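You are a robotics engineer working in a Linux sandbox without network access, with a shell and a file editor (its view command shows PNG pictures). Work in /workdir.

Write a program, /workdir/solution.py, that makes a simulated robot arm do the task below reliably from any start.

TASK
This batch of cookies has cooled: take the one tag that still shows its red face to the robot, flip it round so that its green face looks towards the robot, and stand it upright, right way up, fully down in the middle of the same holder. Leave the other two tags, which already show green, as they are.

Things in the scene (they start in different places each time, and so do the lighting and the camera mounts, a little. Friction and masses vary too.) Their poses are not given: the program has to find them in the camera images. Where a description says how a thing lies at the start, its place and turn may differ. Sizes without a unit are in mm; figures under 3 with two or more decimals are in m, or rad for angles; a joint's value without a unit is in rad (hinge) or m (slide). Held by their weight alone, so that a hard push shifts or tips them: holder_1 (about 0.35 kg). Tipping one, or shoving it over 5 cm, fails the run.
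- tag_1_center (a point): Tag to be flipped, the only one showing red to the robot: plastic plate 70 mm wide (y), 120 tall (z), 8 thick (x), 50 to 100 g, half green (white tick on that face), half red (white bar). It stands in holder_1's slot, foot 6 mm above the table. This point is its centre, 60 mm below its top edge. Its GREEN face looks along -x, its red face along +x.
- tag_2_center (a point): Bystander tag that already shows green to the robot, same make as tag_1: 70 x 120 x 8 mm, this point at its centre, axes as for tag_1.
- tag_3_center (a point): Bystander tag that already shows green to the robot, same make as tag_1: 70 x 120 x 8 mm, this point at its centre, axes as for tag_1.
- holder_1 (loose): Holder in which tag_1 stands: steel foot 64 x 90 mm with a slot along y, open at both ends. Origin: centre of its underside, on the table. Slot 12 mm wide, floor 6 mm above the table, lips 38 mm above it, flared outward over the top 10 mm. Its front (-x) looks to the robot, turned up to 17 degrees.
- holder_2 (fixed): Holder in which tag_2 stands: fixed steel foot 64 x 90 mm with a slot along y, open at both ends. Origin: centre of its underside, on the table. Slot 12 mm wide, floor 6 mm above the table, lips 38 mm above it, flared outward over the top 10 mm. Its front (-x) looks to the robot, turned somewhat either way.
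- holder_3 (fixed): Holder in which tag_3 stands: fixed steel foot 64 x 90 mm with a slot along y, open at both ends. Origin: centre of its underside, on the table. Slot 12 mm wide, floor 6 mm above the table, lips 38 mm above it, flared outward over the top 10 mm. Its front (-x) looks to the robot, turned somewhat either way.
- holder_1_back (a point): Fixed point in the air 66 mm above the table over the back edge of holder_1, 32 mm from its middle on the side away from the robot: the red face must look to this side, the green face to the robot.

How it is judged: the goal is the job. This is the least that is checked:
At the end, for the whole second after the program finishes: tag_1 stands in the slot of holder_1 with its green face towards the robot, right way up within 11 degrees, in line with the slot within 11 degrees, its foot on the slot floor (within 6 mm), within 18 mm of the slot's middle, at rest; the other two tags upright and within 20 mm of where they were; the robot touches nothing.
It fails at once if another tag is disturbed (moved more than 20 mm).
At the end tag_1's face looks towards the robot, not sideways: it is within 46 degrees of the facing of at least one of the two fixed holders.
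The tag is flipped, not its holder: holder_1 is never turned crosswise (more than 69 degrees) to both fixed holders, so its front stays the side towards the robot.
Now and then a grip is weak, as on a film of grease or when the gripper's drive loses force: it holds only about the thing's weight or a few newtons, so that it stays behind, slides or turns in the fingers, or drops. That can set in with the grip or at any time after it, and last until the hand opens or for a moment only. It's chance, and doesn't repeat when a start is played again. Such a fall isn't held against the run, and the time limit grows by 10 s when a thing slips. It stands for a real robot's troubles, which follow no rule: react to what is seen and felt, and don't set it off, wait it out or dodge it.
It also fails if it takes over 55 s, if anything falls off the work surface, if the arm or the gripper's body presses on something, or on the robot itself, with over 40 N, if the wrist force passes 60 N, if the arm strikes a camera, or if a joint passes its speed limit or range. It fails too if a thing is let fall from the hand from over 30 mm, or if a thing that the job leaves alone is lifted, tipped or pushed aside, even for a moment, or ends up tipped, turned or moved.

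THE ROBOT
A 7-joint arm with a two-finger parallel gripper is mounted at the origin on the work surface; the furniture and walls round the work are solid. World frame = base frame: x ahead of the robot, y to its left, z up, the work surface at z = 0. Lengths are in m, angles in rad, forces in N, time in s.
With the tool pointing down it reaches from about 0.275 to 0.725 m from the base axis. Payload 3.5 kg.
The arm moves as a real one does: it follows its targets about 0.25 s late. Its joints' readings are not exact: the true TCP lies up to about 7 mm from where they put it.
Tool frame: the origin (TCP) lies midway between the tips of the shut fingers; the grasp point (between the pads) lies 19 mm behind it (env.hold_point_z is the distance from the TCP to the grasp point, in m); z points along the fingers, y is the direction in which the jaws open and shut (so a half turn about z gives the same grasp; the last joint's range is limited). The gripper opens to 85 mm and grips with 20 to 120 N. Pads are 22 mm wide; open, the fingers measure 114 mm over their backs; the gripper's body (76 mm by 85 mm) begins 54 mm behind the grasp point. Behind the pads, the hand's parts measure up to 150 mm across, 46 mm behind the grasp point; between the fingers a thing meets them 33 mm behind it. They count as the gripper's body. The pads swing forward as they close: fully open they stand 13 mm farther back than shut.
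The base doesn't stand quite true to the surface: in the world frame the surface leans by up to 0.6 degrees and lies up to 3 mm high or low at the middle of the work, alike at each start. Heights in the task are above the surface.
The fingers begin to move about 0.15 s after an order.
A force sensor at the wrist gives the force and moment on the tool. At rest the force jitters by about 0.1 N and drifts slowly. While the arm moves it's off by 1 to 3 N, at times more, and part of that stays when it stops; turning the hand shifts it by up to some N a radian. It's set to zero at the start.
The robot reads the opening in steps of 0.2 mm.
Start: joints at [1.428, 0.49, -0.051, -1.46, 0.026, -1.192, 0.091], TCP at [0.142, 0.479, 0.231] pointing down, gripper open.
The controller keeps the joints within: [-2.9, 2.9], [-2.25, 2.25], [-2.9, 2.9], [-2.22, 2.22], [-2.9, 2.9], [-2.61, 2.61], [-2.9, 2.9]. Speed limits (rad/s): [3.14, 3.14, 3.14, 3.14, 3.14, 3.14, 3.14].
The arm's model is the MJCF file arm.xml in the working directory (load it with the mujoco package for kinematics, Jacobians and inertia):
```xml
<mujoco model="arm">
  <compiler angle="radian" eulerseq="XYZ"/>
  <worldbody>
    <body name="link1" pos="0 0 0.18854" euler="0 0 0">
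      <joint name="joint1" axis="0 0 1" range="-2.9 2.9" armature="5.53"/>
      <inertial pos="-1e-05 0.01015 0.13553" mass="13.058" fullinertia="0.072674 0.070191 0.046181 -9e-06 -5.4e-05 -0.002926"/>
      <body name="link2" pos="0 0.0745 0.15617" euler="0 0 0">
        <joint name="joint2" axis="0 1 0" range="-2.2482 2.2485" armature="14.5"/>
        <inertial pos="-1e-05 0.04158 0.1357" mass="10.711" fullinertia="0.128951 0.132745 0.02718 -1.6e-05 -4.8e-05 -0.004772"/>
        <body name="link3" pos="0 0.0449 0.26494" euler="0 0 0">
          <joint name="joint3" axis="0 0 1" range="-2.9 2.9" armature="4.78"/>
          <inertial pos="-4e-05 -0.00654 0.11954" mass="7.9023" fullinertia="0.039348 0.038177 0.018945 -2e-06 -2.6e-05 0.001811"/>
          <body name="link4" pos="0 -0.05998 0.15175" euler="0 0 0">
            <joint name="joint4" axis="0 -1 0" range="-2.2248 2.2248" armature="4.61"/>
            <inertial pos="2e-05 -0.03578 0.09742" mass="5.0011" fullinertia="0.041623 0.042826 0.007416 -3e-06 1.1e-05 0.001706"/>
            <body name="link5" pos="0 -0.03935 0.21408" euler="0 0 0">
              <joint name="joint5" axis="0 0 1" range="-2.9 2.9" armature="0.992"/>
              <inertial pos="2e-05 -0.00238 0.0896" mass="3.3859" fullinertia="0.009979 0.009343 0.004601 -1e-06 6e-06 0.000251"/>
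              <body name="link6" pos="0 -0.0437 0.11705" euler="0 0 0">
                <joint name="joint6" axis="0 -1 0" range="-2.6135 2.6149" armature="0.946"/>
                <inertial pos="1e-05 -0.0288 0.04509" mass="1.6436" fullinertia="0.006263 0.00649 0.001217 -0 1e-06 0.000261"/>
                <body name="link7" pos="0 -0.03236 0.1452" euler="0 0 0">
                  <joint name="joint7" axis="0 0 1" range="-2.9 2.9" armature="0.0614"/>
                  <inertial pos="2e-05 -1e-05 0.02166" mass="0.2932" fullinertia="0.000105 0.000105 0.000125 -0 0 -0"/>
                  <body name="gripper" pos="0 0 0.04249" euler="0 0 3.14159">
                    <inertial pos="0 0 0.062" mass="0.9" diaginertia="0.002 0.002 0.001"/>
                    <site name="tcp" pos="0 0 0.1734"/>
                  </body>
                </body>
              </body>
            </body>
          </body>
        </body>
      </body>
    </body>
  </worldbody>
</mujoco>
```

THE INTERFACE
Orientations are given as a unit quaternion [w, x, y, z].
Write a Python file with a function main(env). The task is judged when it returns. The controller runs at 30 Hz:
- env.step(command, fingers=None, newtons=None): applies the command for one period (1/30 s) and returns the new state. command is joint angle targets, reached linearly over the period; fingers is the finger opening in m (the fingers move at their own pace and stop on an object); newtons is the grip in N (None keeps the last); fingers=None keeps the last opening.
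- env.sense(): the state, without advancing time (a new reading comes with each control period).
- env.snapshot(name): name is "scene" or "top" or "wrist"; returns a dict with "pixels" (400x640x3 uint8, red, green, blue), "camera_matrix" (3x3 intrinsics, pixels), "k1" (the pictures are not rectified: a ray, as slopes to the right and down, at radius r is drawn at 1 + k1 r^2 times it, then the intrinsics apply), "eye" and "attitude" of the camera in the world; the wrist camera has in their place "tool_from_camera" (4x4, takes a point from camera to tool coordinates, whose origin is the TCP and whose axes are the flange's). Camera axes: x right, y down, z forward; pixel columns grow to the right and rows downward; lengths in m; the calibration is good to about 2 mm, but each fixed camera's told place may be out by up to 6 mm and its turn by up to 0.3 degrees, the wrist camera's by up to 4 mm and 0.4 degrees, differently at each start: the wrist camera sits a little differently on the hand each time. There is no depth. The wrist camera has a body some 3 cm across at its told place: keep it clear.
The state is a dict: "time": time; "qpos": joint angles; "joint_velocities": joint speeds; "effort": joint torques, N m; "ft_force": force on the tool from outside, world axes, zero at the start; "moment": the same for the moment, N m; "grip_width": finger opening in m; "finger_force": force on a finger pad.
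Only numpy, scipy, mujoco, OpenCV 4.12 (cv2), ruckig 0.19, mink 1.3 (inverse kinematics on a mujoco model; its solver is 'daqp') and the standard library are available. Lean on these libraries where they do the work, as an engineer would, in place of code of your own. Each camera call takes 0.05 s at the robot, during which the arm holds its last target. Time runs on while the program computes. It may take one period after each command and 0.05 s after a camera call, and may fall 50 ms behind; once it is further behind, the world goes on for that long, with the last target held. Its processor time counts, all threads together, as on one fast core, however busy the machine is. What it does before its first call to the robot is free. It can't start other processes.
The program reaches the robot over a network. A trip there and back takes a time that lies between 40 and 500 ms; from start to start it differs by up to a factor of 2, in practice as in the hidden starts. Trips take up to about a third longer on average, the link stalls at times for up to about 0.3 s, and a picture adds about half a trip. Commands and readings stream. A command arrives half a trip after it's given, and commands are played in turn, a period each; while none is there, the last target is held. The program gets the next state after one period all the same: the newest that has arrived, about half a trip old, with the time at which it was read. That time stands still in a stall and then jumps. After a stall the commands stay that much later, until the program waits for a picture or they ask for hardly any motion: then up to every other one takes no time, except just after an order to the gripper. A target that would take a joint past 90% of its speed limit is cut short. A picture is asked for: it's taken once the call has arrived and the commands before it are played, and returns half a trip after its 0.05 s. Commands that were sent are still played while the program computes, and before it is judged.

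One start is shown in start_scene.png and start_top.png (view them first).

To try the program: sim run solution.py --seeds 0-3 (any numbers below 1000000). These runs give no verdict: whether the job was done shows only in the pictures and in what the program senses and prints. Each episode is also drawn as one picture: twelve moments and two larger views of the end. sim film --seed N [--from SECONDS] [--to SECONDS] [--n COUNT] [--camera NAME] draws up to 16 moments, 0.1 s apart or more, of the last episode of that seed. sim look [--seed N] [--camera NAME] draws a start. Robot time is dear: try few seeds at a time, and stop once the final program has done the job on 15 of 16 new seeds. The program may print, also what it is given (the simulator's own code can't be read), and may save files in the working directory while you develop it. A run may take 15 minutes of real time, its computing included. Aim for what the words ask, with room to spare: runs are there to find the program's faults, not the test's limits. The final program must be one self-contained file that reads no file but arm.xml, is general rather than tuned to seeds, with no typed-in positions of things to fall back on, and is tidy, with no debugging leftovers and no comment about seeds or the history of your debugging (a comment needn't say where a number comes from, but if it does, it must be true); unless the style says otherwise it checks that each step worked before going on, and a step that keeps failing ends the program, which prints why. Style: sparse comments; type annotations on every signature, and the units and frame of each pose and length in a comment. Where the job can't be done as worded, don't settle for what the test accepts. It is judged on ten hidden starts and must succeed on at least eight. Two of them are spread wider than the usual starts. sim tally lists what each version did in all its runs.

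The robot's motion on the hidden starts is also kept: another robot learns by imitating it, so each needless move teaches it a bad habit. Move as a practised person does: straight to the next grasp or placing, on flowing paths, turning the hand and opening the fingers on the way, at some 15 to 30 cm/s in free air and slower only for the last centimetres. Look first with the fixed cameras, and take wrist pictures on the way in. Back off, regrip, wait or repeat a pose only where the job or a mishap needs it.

```bash
cd /workdir; ls -la; cat arm.xml | head -5; sim --help; nproc
```

View /workdir/start_scene.png

View /workdir/start_top.png

```text
total 644
drwxr-xr-x  3 agent agent   4096 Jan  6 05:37 .
drwxr-xr-x 23 root  root    4096 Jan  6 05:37 ..
-rw-r--r--  1 agent agent   2442 Jan  1  1970 arm.xml
drwxr-xr-x  2 agent agent   4096 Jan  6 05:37 pics
-rw-r--r--  1 agent agent 402558 Jan  1  1970 start_scene.png
-rw-r--r--  1 agent agent 234866 Jan  1  1970 start_top.png
<mujoco model="arm">
  <compiler angle="radian" eulerseq="XYZ"/>
  <worldbody>
    <body name="link1" pos="0 0 0.18854" euler="0 0 0">
      <joint name="joint1" axis="0 0 1" range="-2.9 2.9" armature="5.53"/>
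usage: sim [-h] {run,look,film,tally} ...

positional arguments:
  {run,look,film,tally}

options:
  -h, --help            show this help message and exit
4
```

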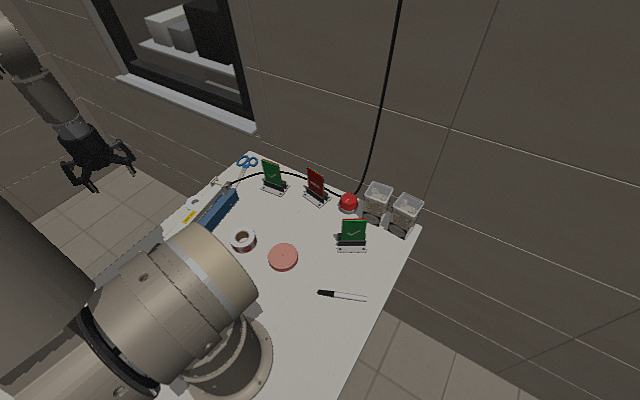

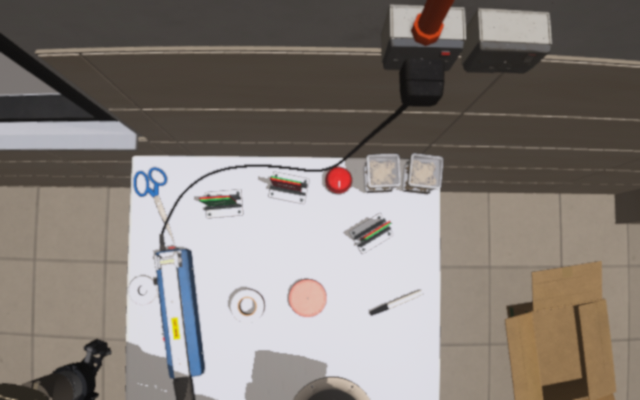

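```bash
cd /workdir; for c in run look film tally; do sim $c -h; done; ls pics; for s in 1 2 3; do sim look --seed $s; done; python -c "import PIL; print(PIL.__version__)"; python -c "import matplotlib"; python -V
```

```text
usage: sim run [-h] [--seeds SEEDS] [--film] program

positional arguments:
  program

options:
  -h, --help     show this help message and exit
  --seeds SEEDS
  --film
usage: sim look [-h] [--seed SEED] [--camera CAMERA]

options:
  -h, --help       show this help message and exit
  --seed SEED
  --camera CAMERA
usage: sim film [-h] [--seed SEED] [--from START] [--to STOP] [--n N]
                [--camera CAMERA]

options:
  -h, --help       show this help message and exit
  --seed SEED
  --from START
  --to STOP
  --n N
  --camera CAMERA
usage: sim tally [-h] [program]

positional arguments:
  program

options:
  -h, --help  show this help message and exit
picture: /workdir/pics/look_1.png
picture: /workdir/pics/look_2.png
picture: /workdir/pics/look_3.png
12.3.0
Python 3.13.15
Traceback (most recent call last):
  File "<string>", line 1, in <module>
    import matplotlib
ModuleNotFoundError: No module named 'matplotlib'
```

View /workdir/pics/look_1.png

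View /workdir/pics/look_2.png

View /workdir/pics/look_3.png

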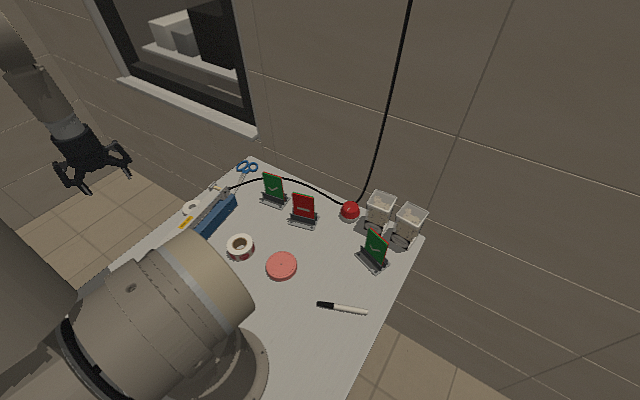

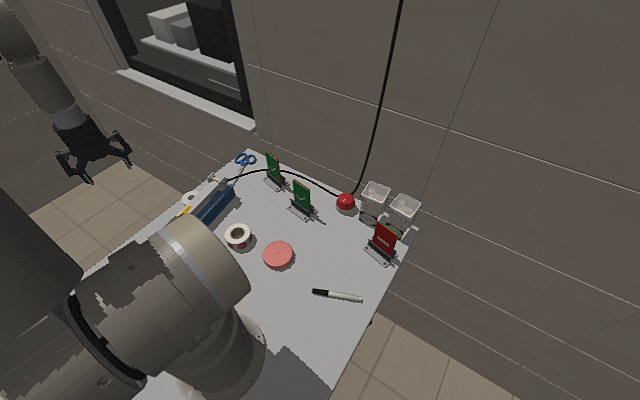

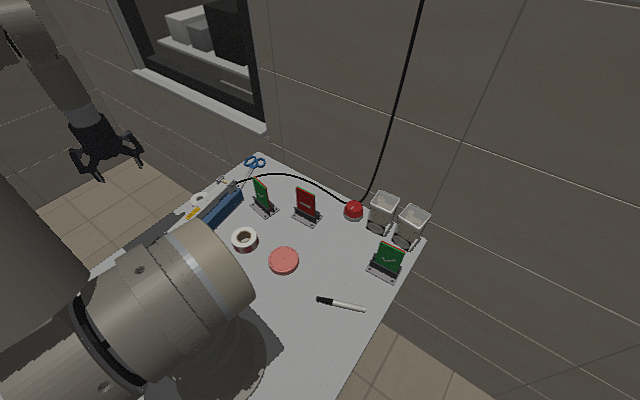

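```bash
cd /workdir; mkdir -p dev; cat > dev/probe.py <<'E'
import pickle, time, numpy as np, os
def main(env):
    s=env.sense(); print(s, env.hold_point_z)
    d={}
    for n in ("scene","top","wrist"):
        d[n]=env.snapshot(n); print(n,{k:v for k,v in d[n].items() if k!='pixels'}, env.sense()['time'])
    d['state']=s
    i=len([f for f in os.listdir('/workdir/dev') if f.startswith('start')])
    pickle.dump(d,open(f'/workdir/dev/start{i}.pkl','wb'))
E
sim run dev/probe.py --seeds 0; ls dev pics
```

```text
seed 0: ran (1.88 s)
  peaks (forces smoothed over 0.04 s; joint_speed as a share of its limit): {'wrist_N': 0.25, 'joint_speed': 0.0}
  printed:
    {'time': 0.0, 'qpos': array([ 1.42831006,  0.49785188, -0.04884751, -1.46652885,  0.02671595,
           -1.19230498,  0.09115123]), 'joint_velocities': array([-0.00178588,  0.00429891,  0.00056311, -0.00301032,  0.00151418,
            0.00243389,  0.00016904]), 'effort': array([ 3.73344716e-01, -6.54770754e+01, -7.37731046e+00,  2.25636048e+01,
           -1.96131352e+00, -1.81106326e-01,  3.22579743e-02]), 'ft_force': array([0., 0., 0.]), 'moment': array([-0.00363536, -0.00235149, -0.00546816]), 'finger_force': 0.0, 'grip_width': 0.085344} 0.0187
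    scene {'camera_matrix': array([[289.32018879,   0.        , 321.76345561],
           [  0.        , 289.32018879, 202.49113203],
           [  0.        ,   0.        ,   1.        ]]), 'k1': -0.003909592852774419, 'eye': array([-0.02063496, -0.29587155,  0.74969213]), 'attitude': array([-0.31606683,  0.81687174, -0.45450561,  0.16200915])} 0.1417
    top {'camera_matrix': array([[585.26921638,   0.        , 319.26068807],
           [  0.        , 585.26921638, 197.63859223],
           [  0.        ,   0.        ,   1.        ]]), 'k1': -0.17432397263039243, 'eye': array([0.38323366, 0.06814644, 1.37880226]), 'attitude': array([-0.03515652,  0.70717876, -0.70536862,  0.03342648])} 0.3417
    wrist {'camera_matrix': array([[358.60236987,   0.        , 324.51574379],
           [  0.        , 358.60236987, 199.52493278],
           [  0.        ,   0.        ,   1.        ]]), 'k1': 0.017893976284315268, 'tool_from_camera': array([[-7.84272882e-04, -9.45792564e-01, -3.24770398e-01,
             8.35465777e-02],
           [ 9.99999467e-01, -9.59747400e-04,  3.80113121e-04,
            -1.59034030e-02],
           [-6.71205709e-04, -3.24769927e-01,  9.45792812e-01,
            -1.41855154e-01],
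           [ 0.00000000e+00,  0.00000000e+00,  0.00000000e+00,
             1.00000000e+00]])} 0.5333
1 run
dev:
probe.py
start0.pkl

pics:
look_1.png
look_2.png
look_3.png
```

```bash
cd /workdir; sim run dev/probe.py --seeds 1-7 | grep -v '^  *\[' | grep -E "seed|scene|top|wrist" | cut -c1-50; ls dev pics; cat > dev/v.py <<'E'
import pickle,cv2,numpy as np,glob
fs=sorted(glob.glob('dev/start*.pkl'))
T=[];S=[]
for f in fs:
    d=pickle.load(open(f,'rb'))
    T.append(cv2.resize(d['top']['pixels'][130:300,150:450],None,fx=2.5,fy=2.5,interpolation=cv2.INTER_CUBIC))
    S.append(cv2.resize(d['scene']['pixels'][135:295,225:435],None,fx=3.5,fy=3.5,interpolation=cv2.INTER_NEAREST))
    print(d['top']['eye'],d['scene']['eye'],d['top']['k1'],d['scene']['k1'],d['wrist']['tool_from_camera'][:3,3],d['state']['qpos'].round(2))
def grid(L,n): return np.vstack([np.hstack(L[i:i+n]) for i in range(0,len(L)-n+1,n)])[...,::-1]
cv2.imwrite('dev/T.png',grid(T,2));cv2.imwrite('dev/S.png',grid(S[:6],2));cv2.imwrite('dev/W.png',d['wrist']['pixels'][...,::-1])
E
python dev/v.py
```

```text
seed 1: ran (1.97 s)
  peaks (forces smoothed over 0.04 s; joint_speed 
    scene {'camera_matrix': array([[289.32018879, 
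    top {'camera_matrix': array([[585.26921638,   
    wrist {'camera_matrix': array([[358.60236987, 
seed 2: ran (1.82 s)
  peaks (forces smoothed over 0.04 s; joint_speed 
    scene {'camera_matrix': array([[289.32018879, 
    top {'camera_matrix': array([[585.26921638,   
    wrist {'camera_matrix': array([[358.60236987, 
seed 3: ran (1.98 s)
  peaks (forces smoothed over 0.04 s; joint_speed 
    scene {'camera_matrix': array([[289.32018879, 
    top {'camera_matrix': array([[585.26921638,   
    wrist {'camera_matrix': array([[358.60236987, 
seed 4: ran (1.76 s)
  peaks (forces smoothed over 0.04 s; joint_speed 
    scene {'camera_matrix': array([[289.32018879, 
    top {'camera_matrix': array([[585.26921638,   
    wrist {'camera_matrix': array([[358.60236987, 
seed 5: ran (1.97 s)
  peaks (forces smoothed over 0.04 s; joint_speed 
    scene {'camera_matrix': array([[289.32018879, 
    top {'camera_matrix': array([[585.26921638,   
    wrist {'camera_matrix': array([[358.60236987, 
seed 6: ran (1.79 s)
  peaks (forces smoothed over 0.04 s; joint_speed 
    scene {'camera_matrix': array([[289.32018879, 
    top {'camera_matrix': array([[585.26921638,   
    wrist {'camera_matrix': array([[358.60236987, 
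seed 7: ran (1.82 s)
  peaks (forces smoothed over 0.04 s; joint_speed 
    scene {'camera_matrix': array([[289.32018879, 
    top {'camera_matrix': array([[585.26921638,   
    wrist {'camera_matrix': array([[358.60236987, 
dev:
probe.py
start0.pkl
start1.pkl
start2.pkl
start3.pkl
start4.pkl
start5.pkl
start6.pkl
start7.pkl

pics:
look_1.png
look_2.png
look_3.png
[0.38323366 0.06814644 1.37880226] [-0.02063496 -0.29587155  0.74969213] -0.17432397263039243 -0.003909592852774419 [ 0.08354658 -0.0159034  -0.14185515] [ 1.43  0.5  -0.05 -1.47  0.03 -1.19  0.09]
[0.36909655 0.04983317 1.40300662] [-0.02536529 -0.29620615  0.75824719] -0.17432397263039243 -0.003909592852774419 [ 0.08354248 -0.01590833 -0.14186228] [ 1.43  0.5  -0.05 -1.47  0.03 -1.19  0.09]
[0.38304425 0.05747404 1.3742738 ] [-0.00448496 -0.27749789  0.75255872] -0.17432397263039243 -0.003909592852774419 [ 0.08354712 -0.01590651 -0.14185788] [ 1.43  0.5  -0.05 -1.47  0.03 -1.19  0.09]
[0.38438518 0.04942735 1.39803829] [-0.01584529 -0.28454747  0.76263103] -0.17432397263039243 -0.003909592852774419 [ 0.0835459 -0.0159047 -0.1418568] [ 1.43  0.5  -0.05 -1.47  0.03 -1.19  0.09]
[0.38526023 0.05569449 1.37088112] [-0.00944493 -0.27378432  0.77419164] -0.17432397263039243 -0.003909592852774419 [ 0.08354862 -0.01590731 -0.14185782] [ 1.43  0.5  -0.05 -1.47  0.03 -1.19  0.09]
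[0.36722454 0.03703098 1.40157571] [-0.00310293 -0.26810175  0.77528817] -0.17432397263039243 -0.003909592852774419 [ 0.08354721 -0.01590595 -0.14185728] [ 1.43  0.5  -0.05 -1.47  0.03 -1.19  0.09]
[0.35945127 0.05575823 1.40069388] [-0.01374249 -0.26821722  0.75112338] -0.17432397263039243 -0.003909592852774419 [ 0.08354212 -0.01590626 -0.14186044] [ 1.43  0.5  -0.05 -1.47  0.03 -1.19  0.09]
[0.38438905 0.0664128  1.3710412 ] [-0.03454181 -0.2891907   0.74656664] -0.17432397263039243 -0.003909592852774419 [ 0.08355053 -0.01590949 -0.1418589 ] [ 1.43  0.5  -0.05 -1.47  0.03 -1.19  0.09]
```

View /workdir/dev/T.png

View /workdir/dev/S.png

View /workdir/dev/W.png

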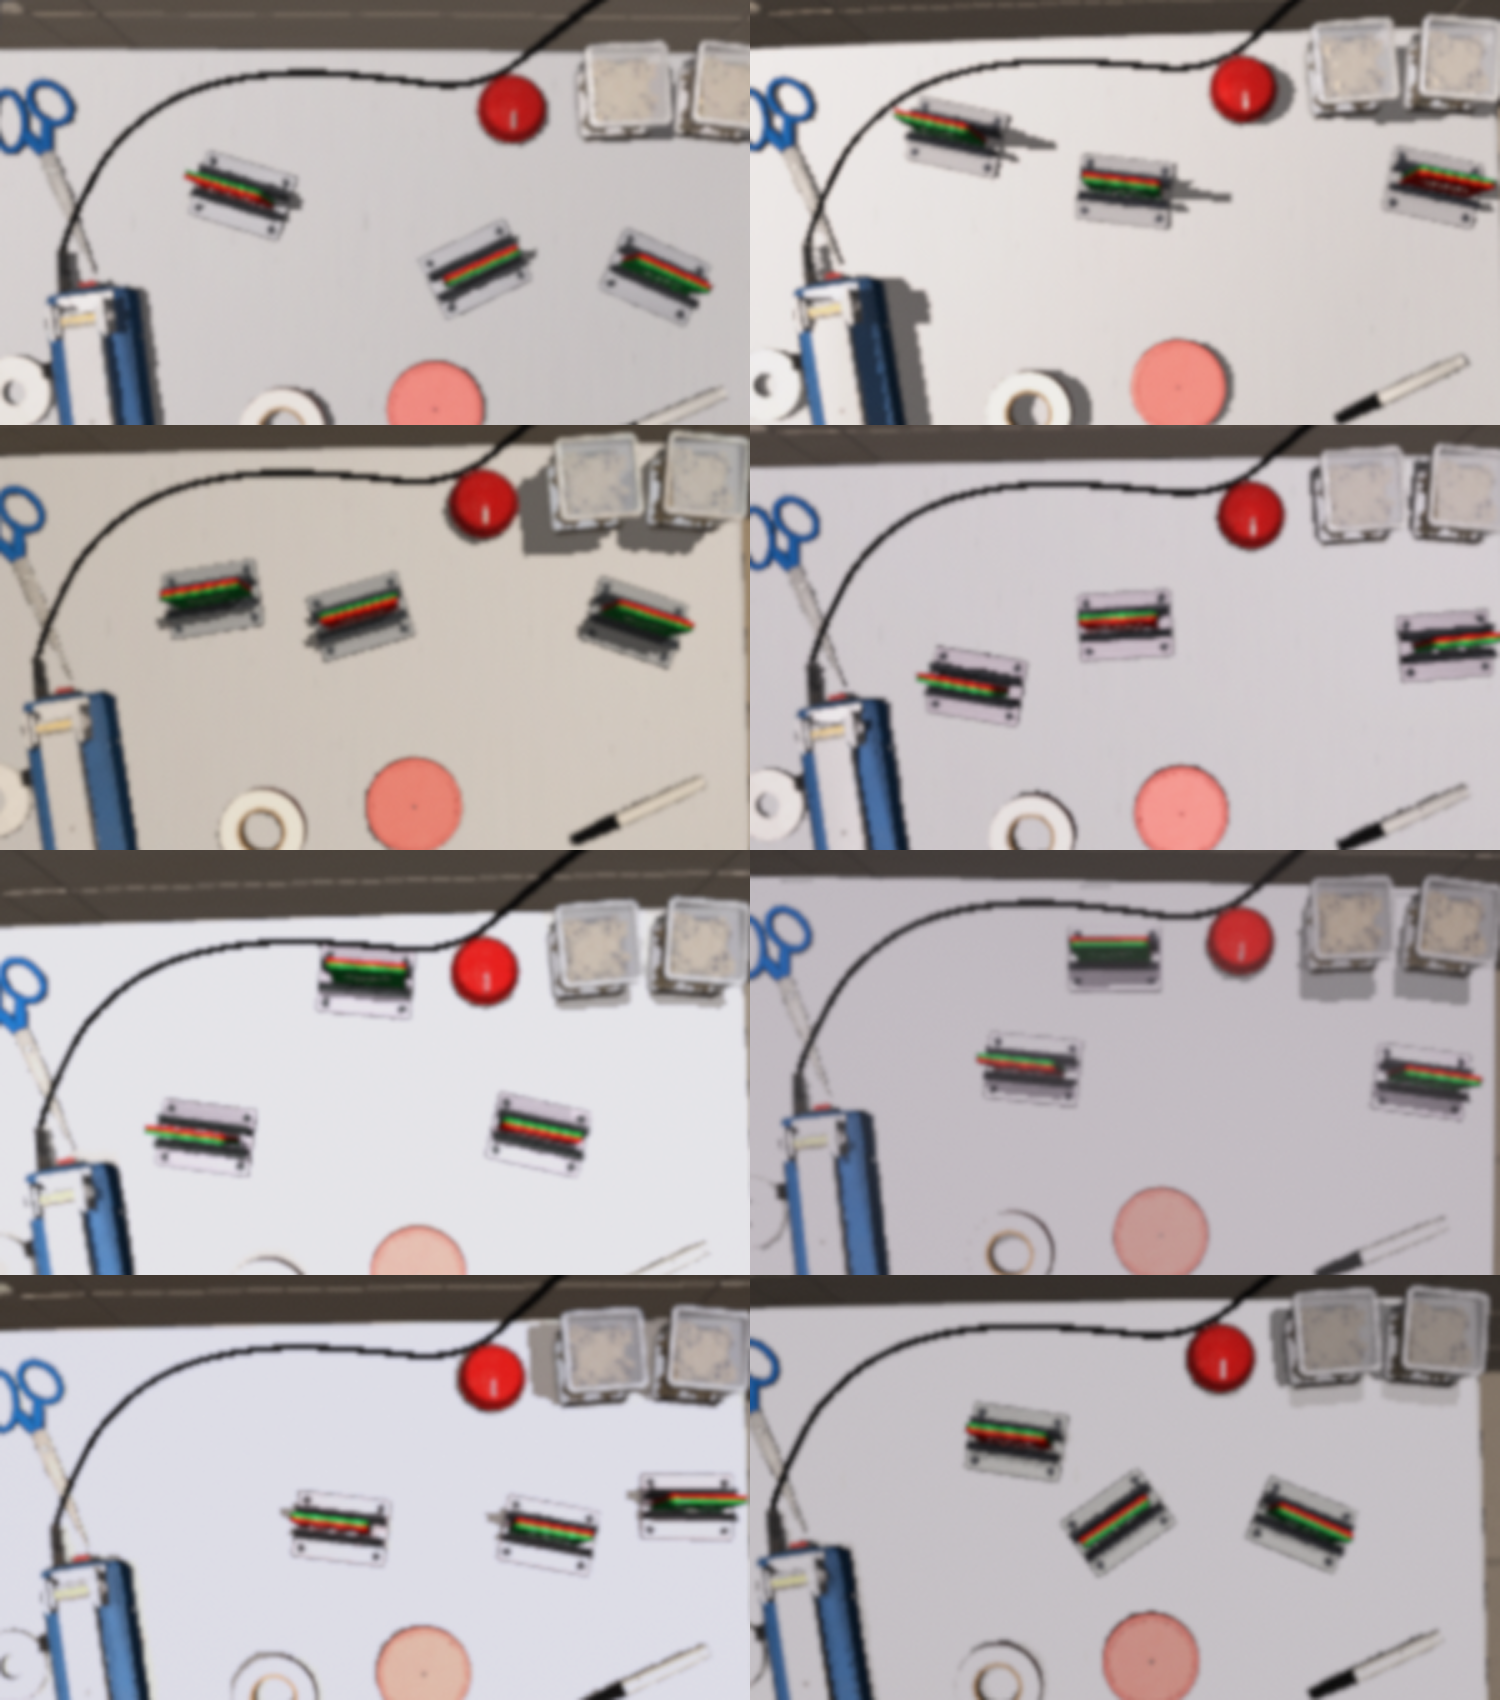

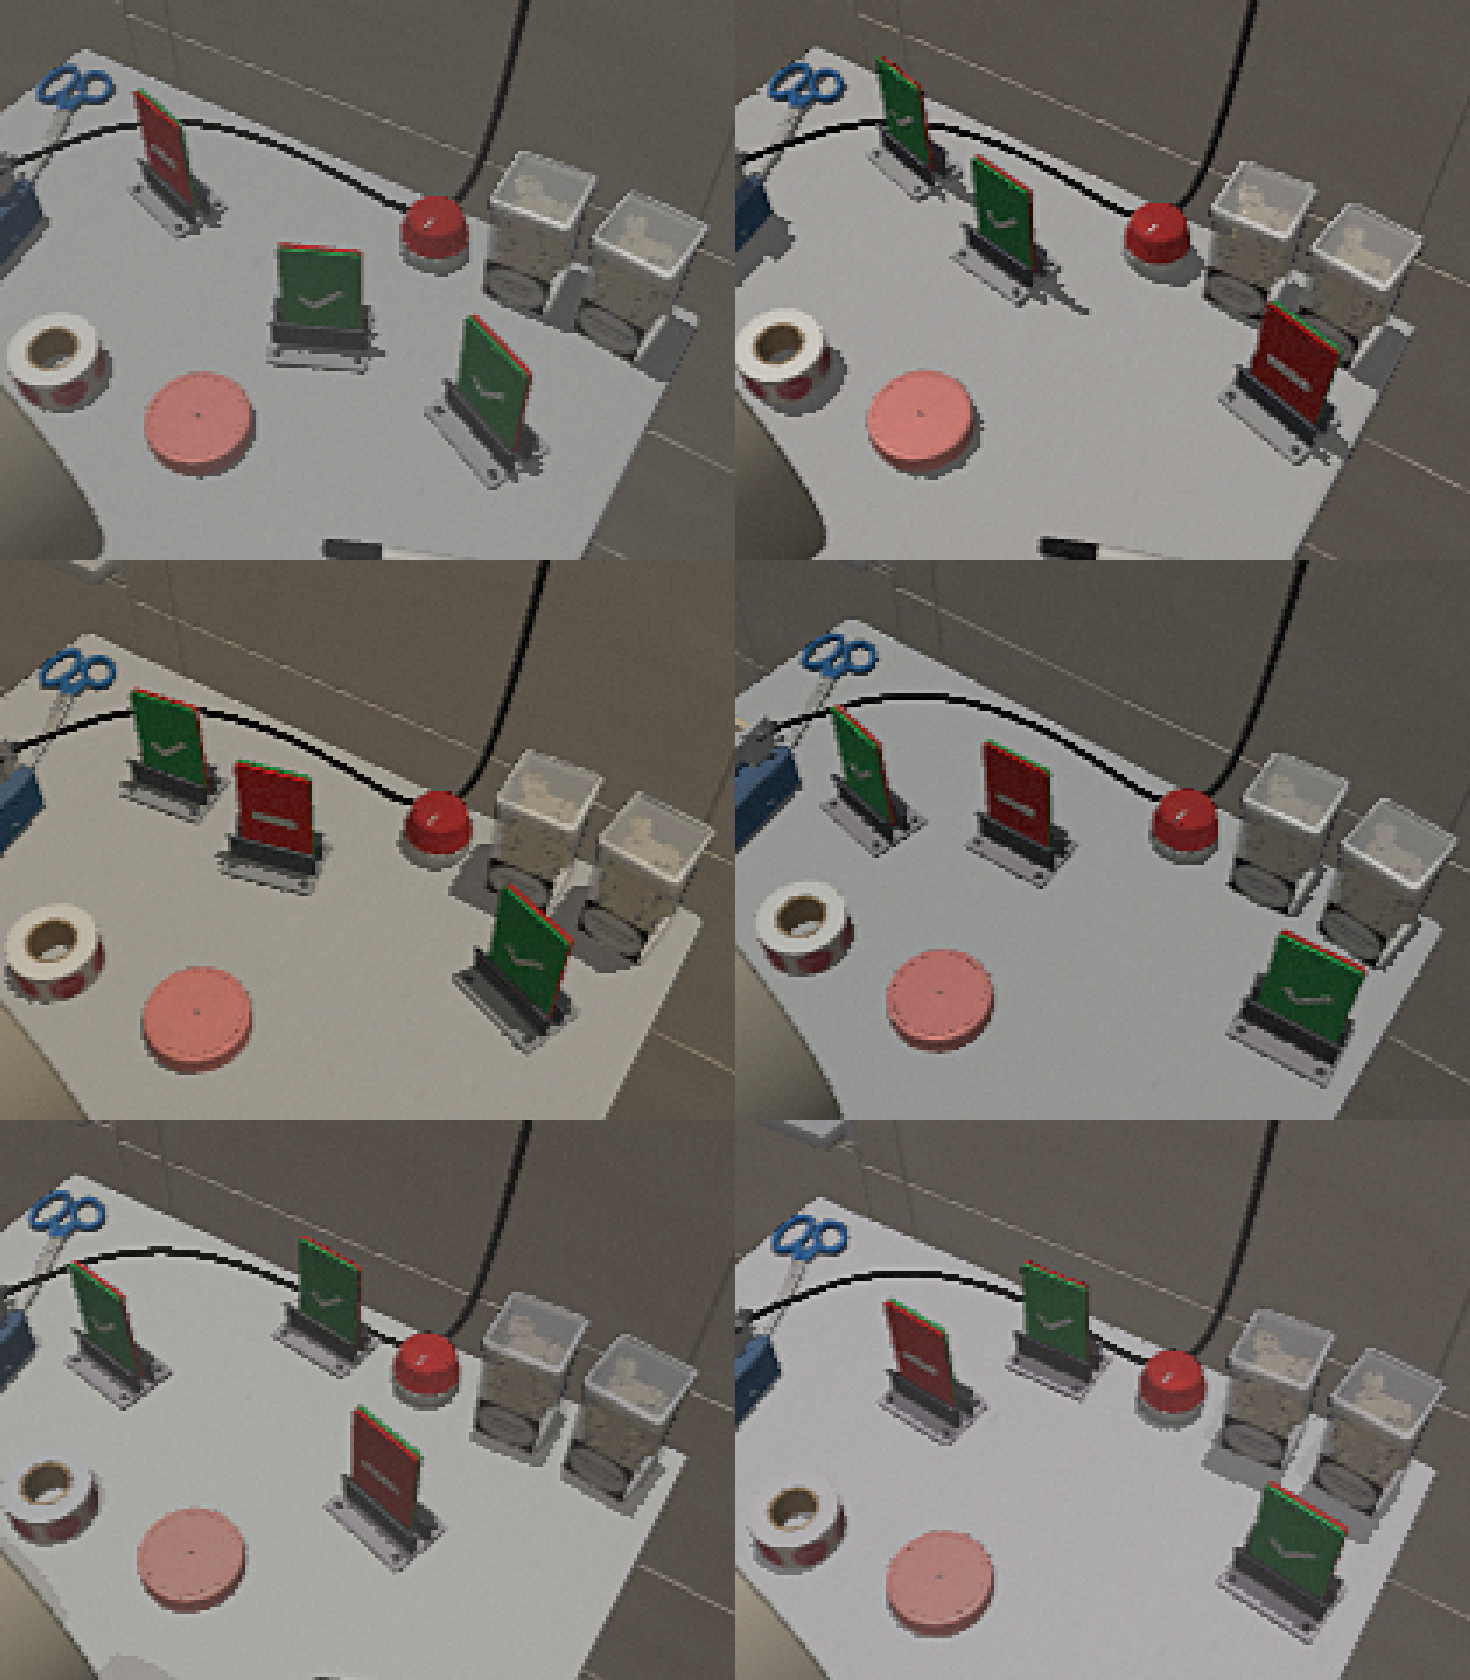

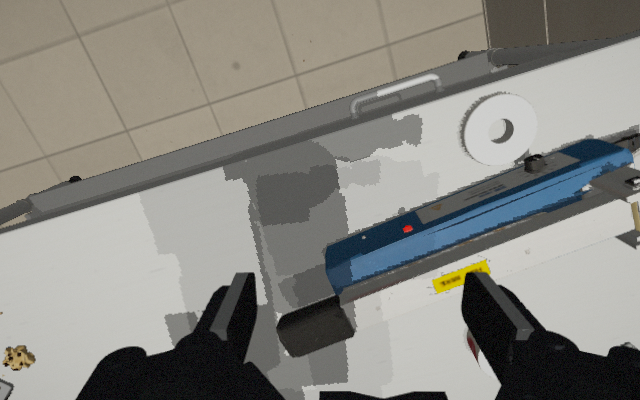

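```bash
cd /workdir; cat > dev/g.py <<'E'
import pickle,cv2,numpy as np,glob,mujoco
from scipy.spatial.transform import Rotation as R
def ray(s,uv):
    K=s['camera_matrix'];p=cv2.undistortPoints(np.array([[uv]],float),K,np.array([s['k1'],0,0,0]))[0,0]
    return R.from_quat(s['attitude'],scalar_first=True).apply([*p,1])
def at(s,uv,z):
    r=ray(s,uv);return s['eye']+r*(z-s['eye'][2])/r[2]
W=[]
for f in sorted(glob.glob('dev/start*.pkl')):
    d=pickle.load(open(f,'rb'));s=d['top'];im=s['pixels'].astype(int)
    g=(im[...,1]-np.maximum(im[...,0],im[...,2])>20).astype('u1')
    n,l,st,c=cv2.connectedComponentsWithStats(g)
    print([(at(s,c[i],.126)[:2].round(3).tolist(),int(st[i,4])) for i in range(1,n)])
    w=d['wrist']['pixels'][250:400,170:570]
    W.append(cv2.resize((255*(w/255)**.55).astype('u1'),None,fx=2,fy=2,interpolation=cv2.INTER_NEAREST))
d=pickle.load(open('dev/start0.pkl','rb'));s=d['top']
print('edge',at(s,(300,149),0),'timer',at(s,(355,173),.04),'can',at(s,(400,165),.12))
cv2.imwrite('dev/W.png',np.vstack([np.hstack(W[i:i+2]) for i in range(0,8,2)])[...,::-1])
cv2.imwrite('dev/T.png',cv2.resize(s['pixels'][...,::-1],None,fx=2,fy=2))
m=mujoco.MjModel.from_xml_path('arm.xml');D=mujoco.MjData(m);D.qpos[:]=d['state']['qpos'];mujoco.mj_forward(m,D);print(D.site_xpos,D.site_xmat.reshape(3,3).round(3))
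E
python dev/g.py
```

View /workdir/dev/W.png

View /workdir/dev/T.png

```text
[([0.495, 0.241], 55), ([0.421, 0.019], 62), ([0.414, -0.135], 148)]
[([0.533, 0.266], 105), ([0.479, -0.19], 50), ([0.476, 0.105], 93), ([0.275, -0.388], 3), ([0.267, -0.389], 5)]
[([0.476, 0.241], 140), ([0.467, 0.112], 58), ([0.448, -0.137], 145)]
[([0.471, 0.108], 65), ([0.44, -0.198], 76), ([0.407, 0.248], 68)]
[([0.551, 0.097], 174), ([0.543, 0.096], 3), ([0.415, -0.048], 81), ([0.414, 0.254], 72)]
[([0.548, 0.107], 84), ([0.448, 0.185], 58), ([0.438, -0.185], 70)]
[([0.437, -0.187], 92), ([0.432, 0.138], 80), ([0.414, -0.053], 101)]
[([0.499, 0.18], 71), ([0.416, 0.087], 79), ([0.412, -0.078], 90)]
edge [0.6341093  0.11804616 0.        ] timer [ 0.57091957 -0.01079242  0.04      ] can [ 0.57769411 -0.10447439  0.12      ]
[[0.14007419 0.47588649 0.22517788]] [[ 0.283  0.959 -0.004]
 [ 0.959 -0.283 -0.014]
 [-0.015 -0.    -1.   ]]
```

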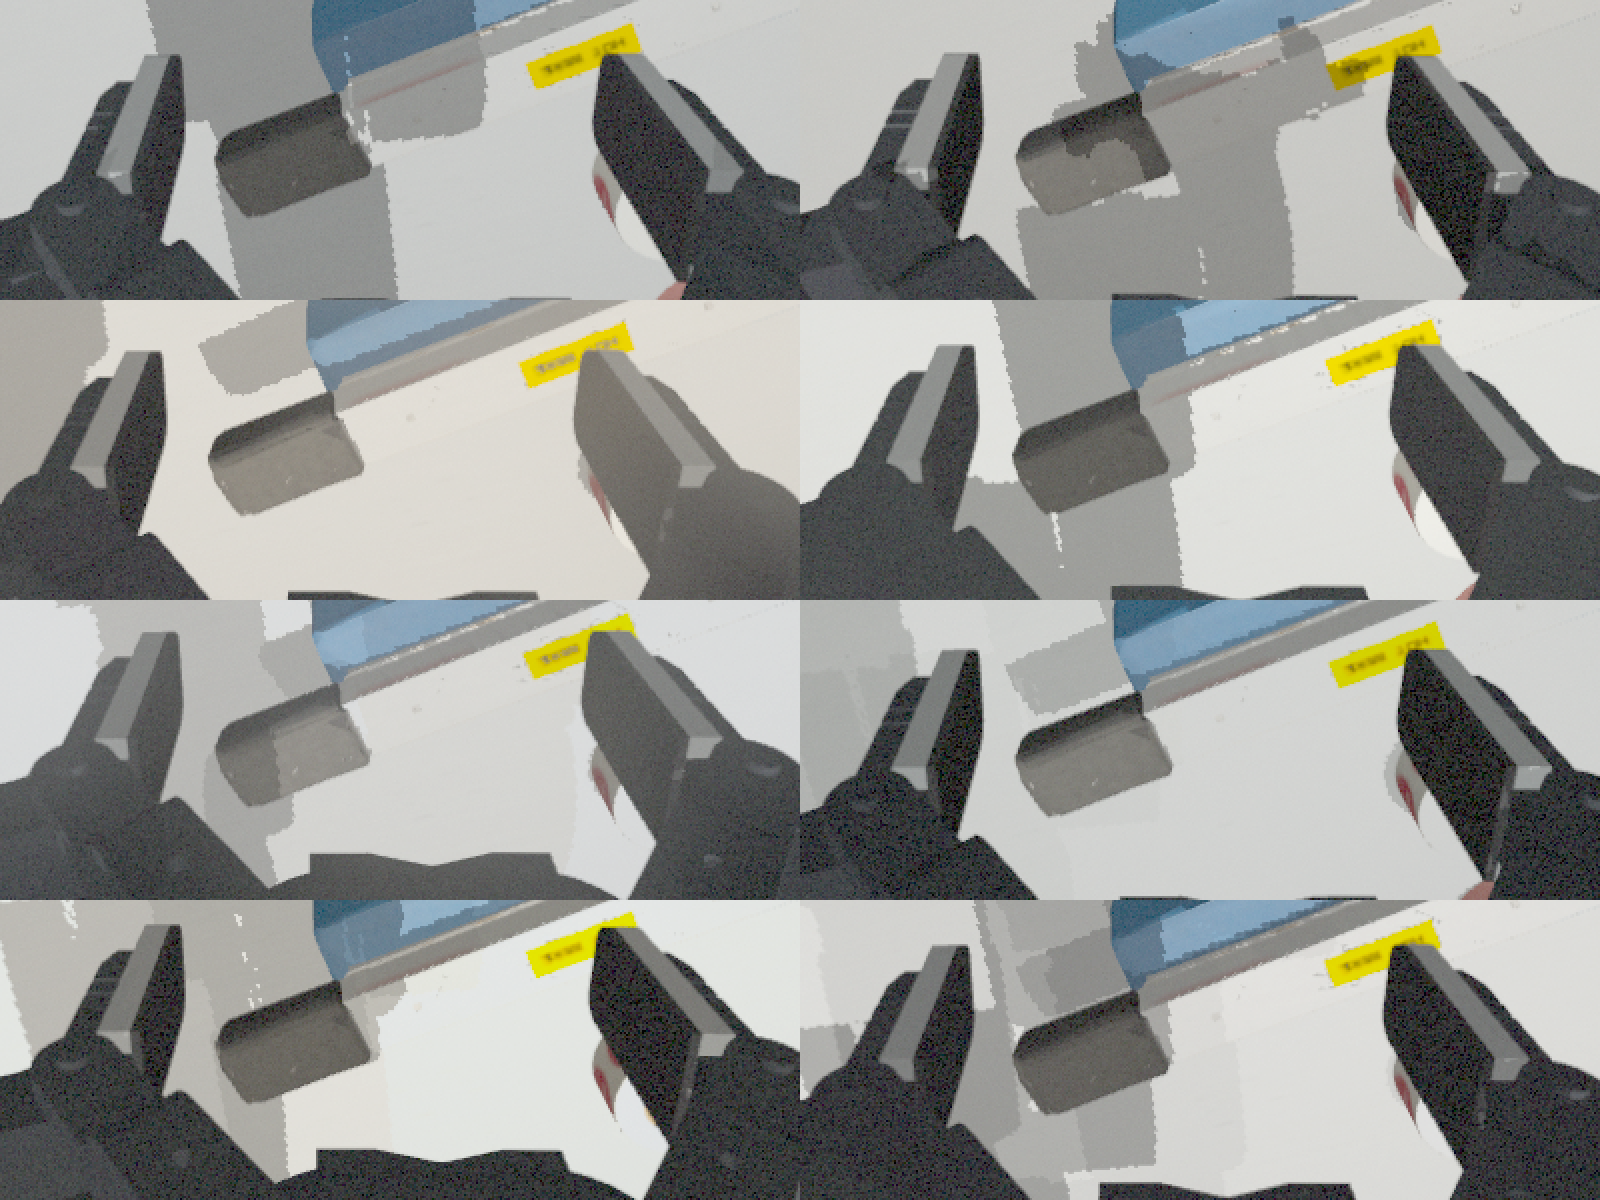

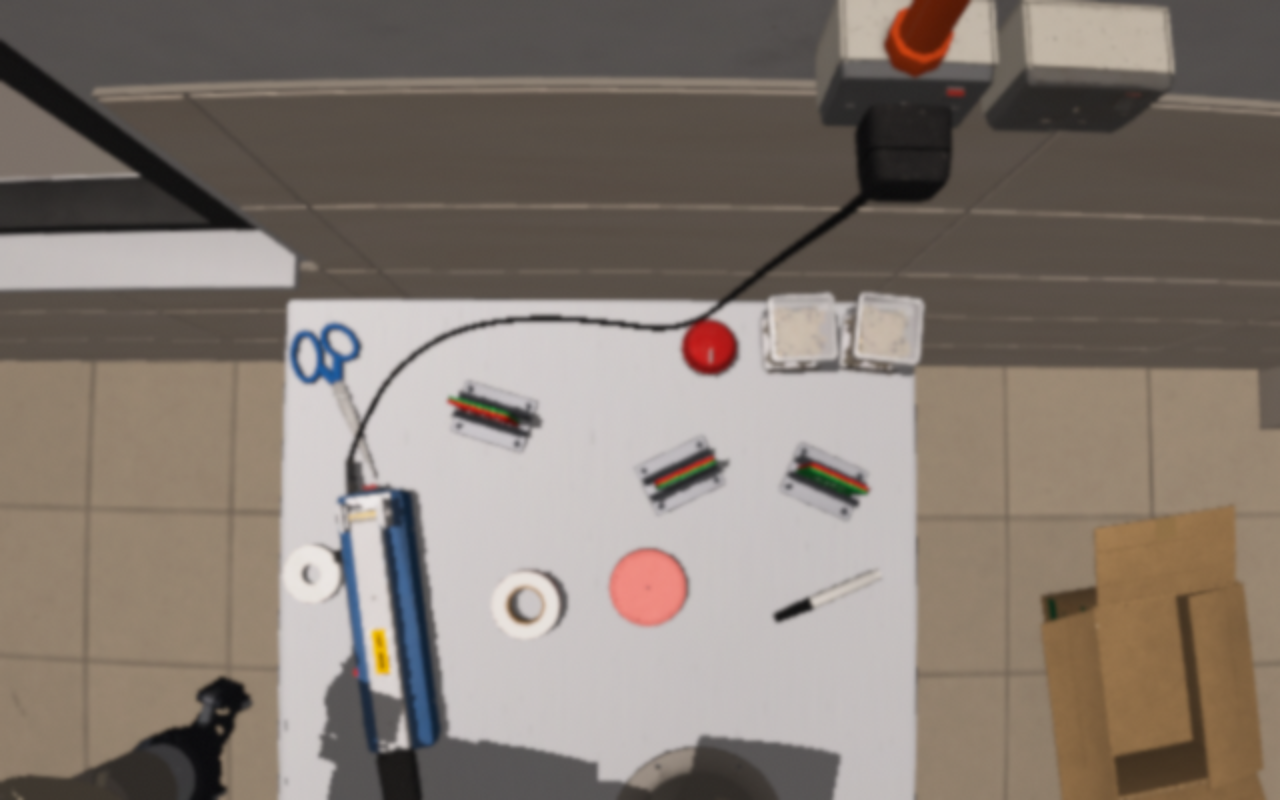

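```bash
cd /workdir; cat > dev/h.py <<'E'
import pickle,cv2,numpy as np
from scipy.spatial.transform import Rotation as R
d=pickle.load(open('dev/start0.pkl','rb'))
out=[]
for X in (0.65,0.68,0.71):
    row=[]
    for n in ('scene','top'):
        s=d[n];y,z=np.meshgrid(np.linspace(.6,-.5,550),np.linspace(.8,-.0,400))
        P=np.stack([np.full_like(y,X),y,z],-1).reshape(-1,3)
        c=R.from_quat(s['attitude'],scalar_first=True).inv().apply(P-s['eye']);p=c[:,:2]/c[:,2:];p*=1+s['k1']*(p**2).sum(1,keepdims=True)
        K=s['camera_matrix'];uv=(p*K[0,0]+K[:2,2]).reshape(400,550,2).astype('f4')
        im=cv2.remap(s['pixels'],uv[...,0],uv[...,1],cv2.INTER_LINEAR)
        row.append(np.clip(im*1.8,0,255).astype('u1'))
    row.append(np.dstack([row[0][...,1],row[1][...,1],row[1][...,1]]))
    out.append(np.hstack(row))
cv2.imwrite('dev/T.png',np.vstack(out)[...,::-1])
E
python dev/h.py
```

View /workdir/dev/T.png

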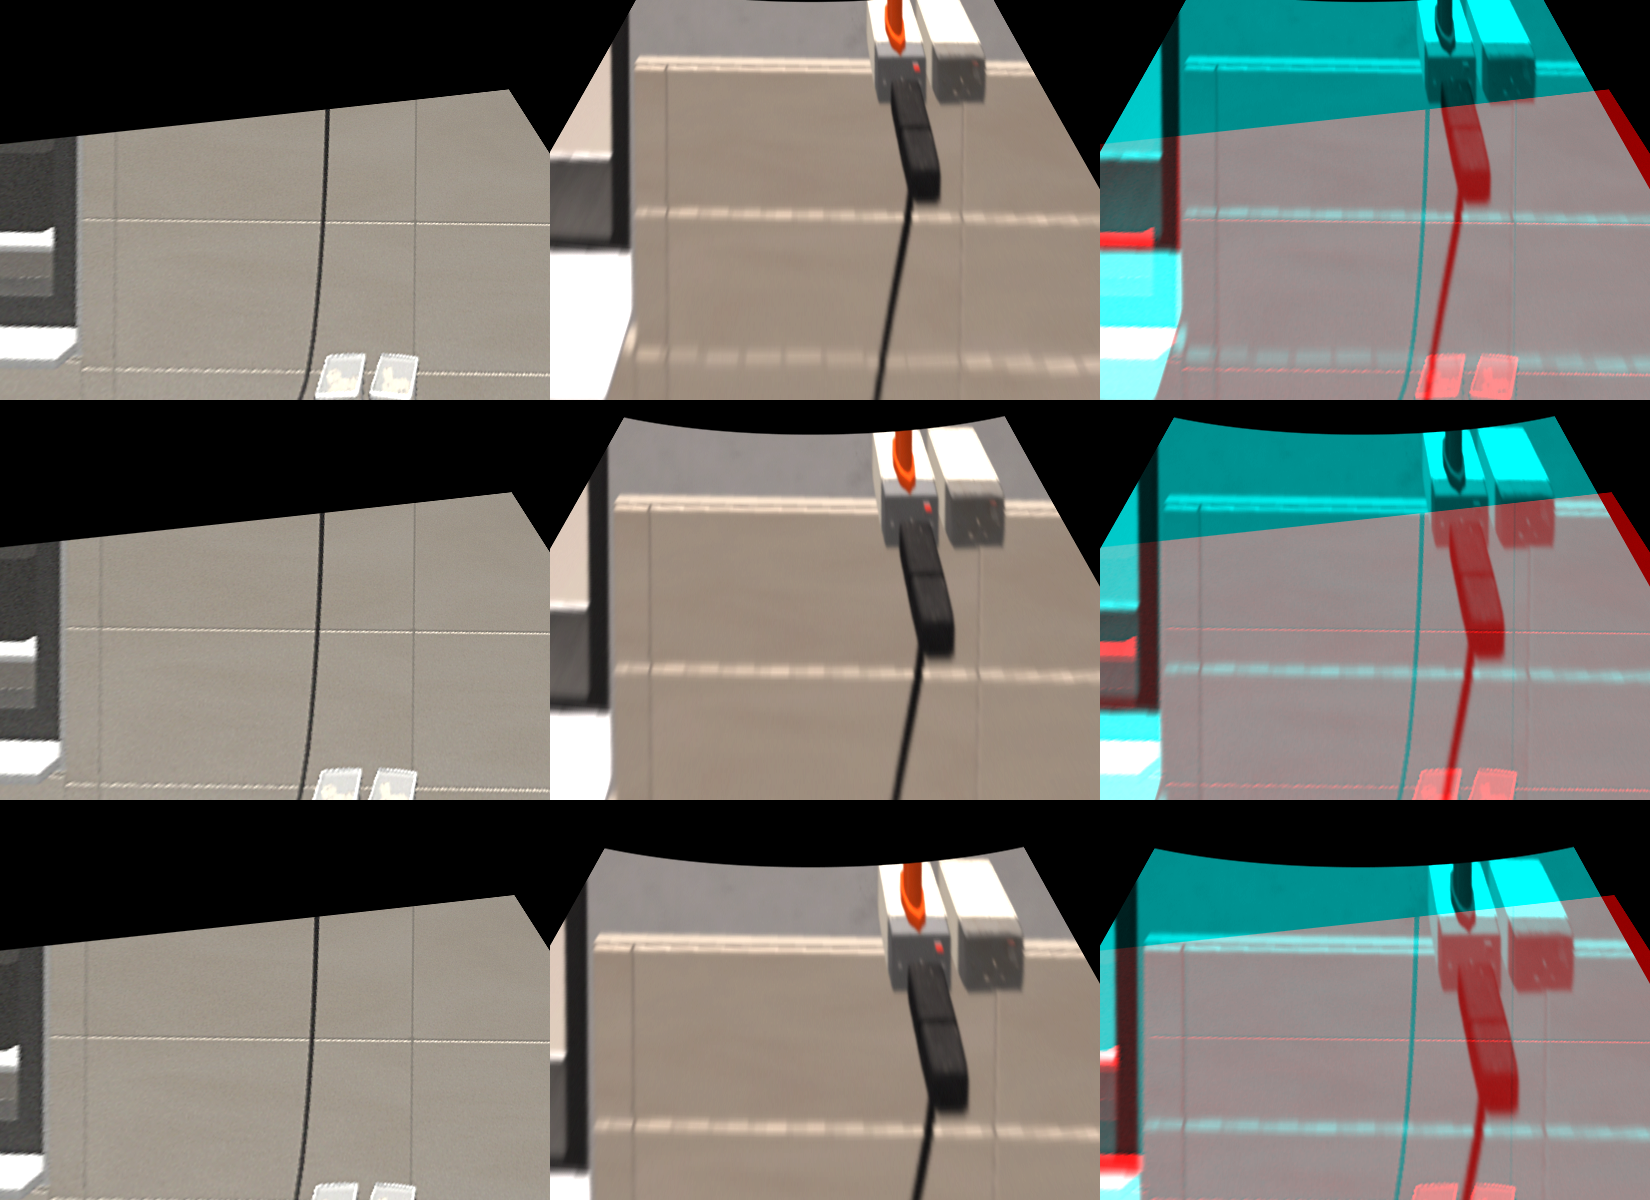

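```bash
cd /workdir; cat > dev/h.py <<'E'
import pickle,cv2,numpy as np
from scipy.spatial.transform import Rotation as R
def samp(s,P):
    c=R.from_quat(s['attitude'],scalar_first=True).inv().apply(P.reshape(-1,3)-s['eye']);p=c[:,:2]/c[:,2:];p*=1+s['k1']*(p**2).sum(1,keepdims=True)
    K=s['camera_matrix'];uv=(p*K[0,0]+K[:2,2]).reshape(*P.shape[:2],2).astype('f4')
    return cv2.remap(s['pixels'].mean(2).astype('f4'),uv[...,0],uv[...,1],cv2.INTER_LINEAR)
for k in (0,3):
  d=pickle.load(open(f'dev/start{k}.pkl','rb'))
  for z in (.1,.2,.25,.3,.35,.45,.55):
    x,y=np.meshgrid(np.linspace(.52,.66,141),np.linspace(-.15,.05,201));P=np.stack([x,y,0*x+z],-1)
    c=samp(d['scene'],P)+samp(d['top'],P);i=np.unravel_index(c.argmin(),c.shape);print(z,P[i].round(3),c[i])
E
python dev/h.py; python - <<'E'
import mujoco,numpy as np
m=mujoco.MjModel.from_xml_path('/workdir/arm.xml');d=mujoco.MjData(m)
d.qpos[:]=[0,.49,0,-1.46,0,-1.19,0];mujoco.mj_forward(m,d);print(d.xpos.round(3),d.site_xpos,d.site_xmat.round(2))
E
```

```text
0.1 [ 0.621 -0.031  0.1  ] 55.28711
0.2 [ 0.619 -0.046  0.2  ] 49.640625
0.25 [ 0.617 -0.05   0.25 ] 47.95508
0.3 [ 0.615 -0.056  0.3  ] 43.51953
0.35 [ 0.611 -0.06   0.35 ] 37.440758
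0.45 [ 0.604 -0.068  0.45 ] 36.59375
0.55 [ 0.597 -0.076  0.55 ] 31.806314
0.1 [ 0.616 -0.031  0.1  ] 42.617188
0.2 [ 0.612 -0.044  0.2  ] 32.026043
0.25 [ 0.609 -0.05   0.25 ] 28.532553
0.3 [ 0.607 -0.053  0.3  ] 29.087242
0.35 [ 0.604 -0.057  0.35 ] 33.29948
0.45 [ 0.596 -0.064  0.45 ] 26.695312
0.55 [ 0.587 -0.07   0.55 ] 19.956707
[[ 0.     0.     0.   ]
 [ 0.     0.     0.189]
 [ 0.     0.074  0.345]
 [ 0.125  0.119  0.578]
 [ 0.196  0.059  0.712]
 [ 0.395  0.02   0.633]
 [ 0.504 -0.024  0.59 ]
 [ 0.504 -0.056  0.445]
 [ 0.504 -0.056  0.402]] [[ 0.50428662 -0.05599     0.22870176]] [[ 1.  0.  0.  0. -1.  0.  0.  0. -1.]]
```

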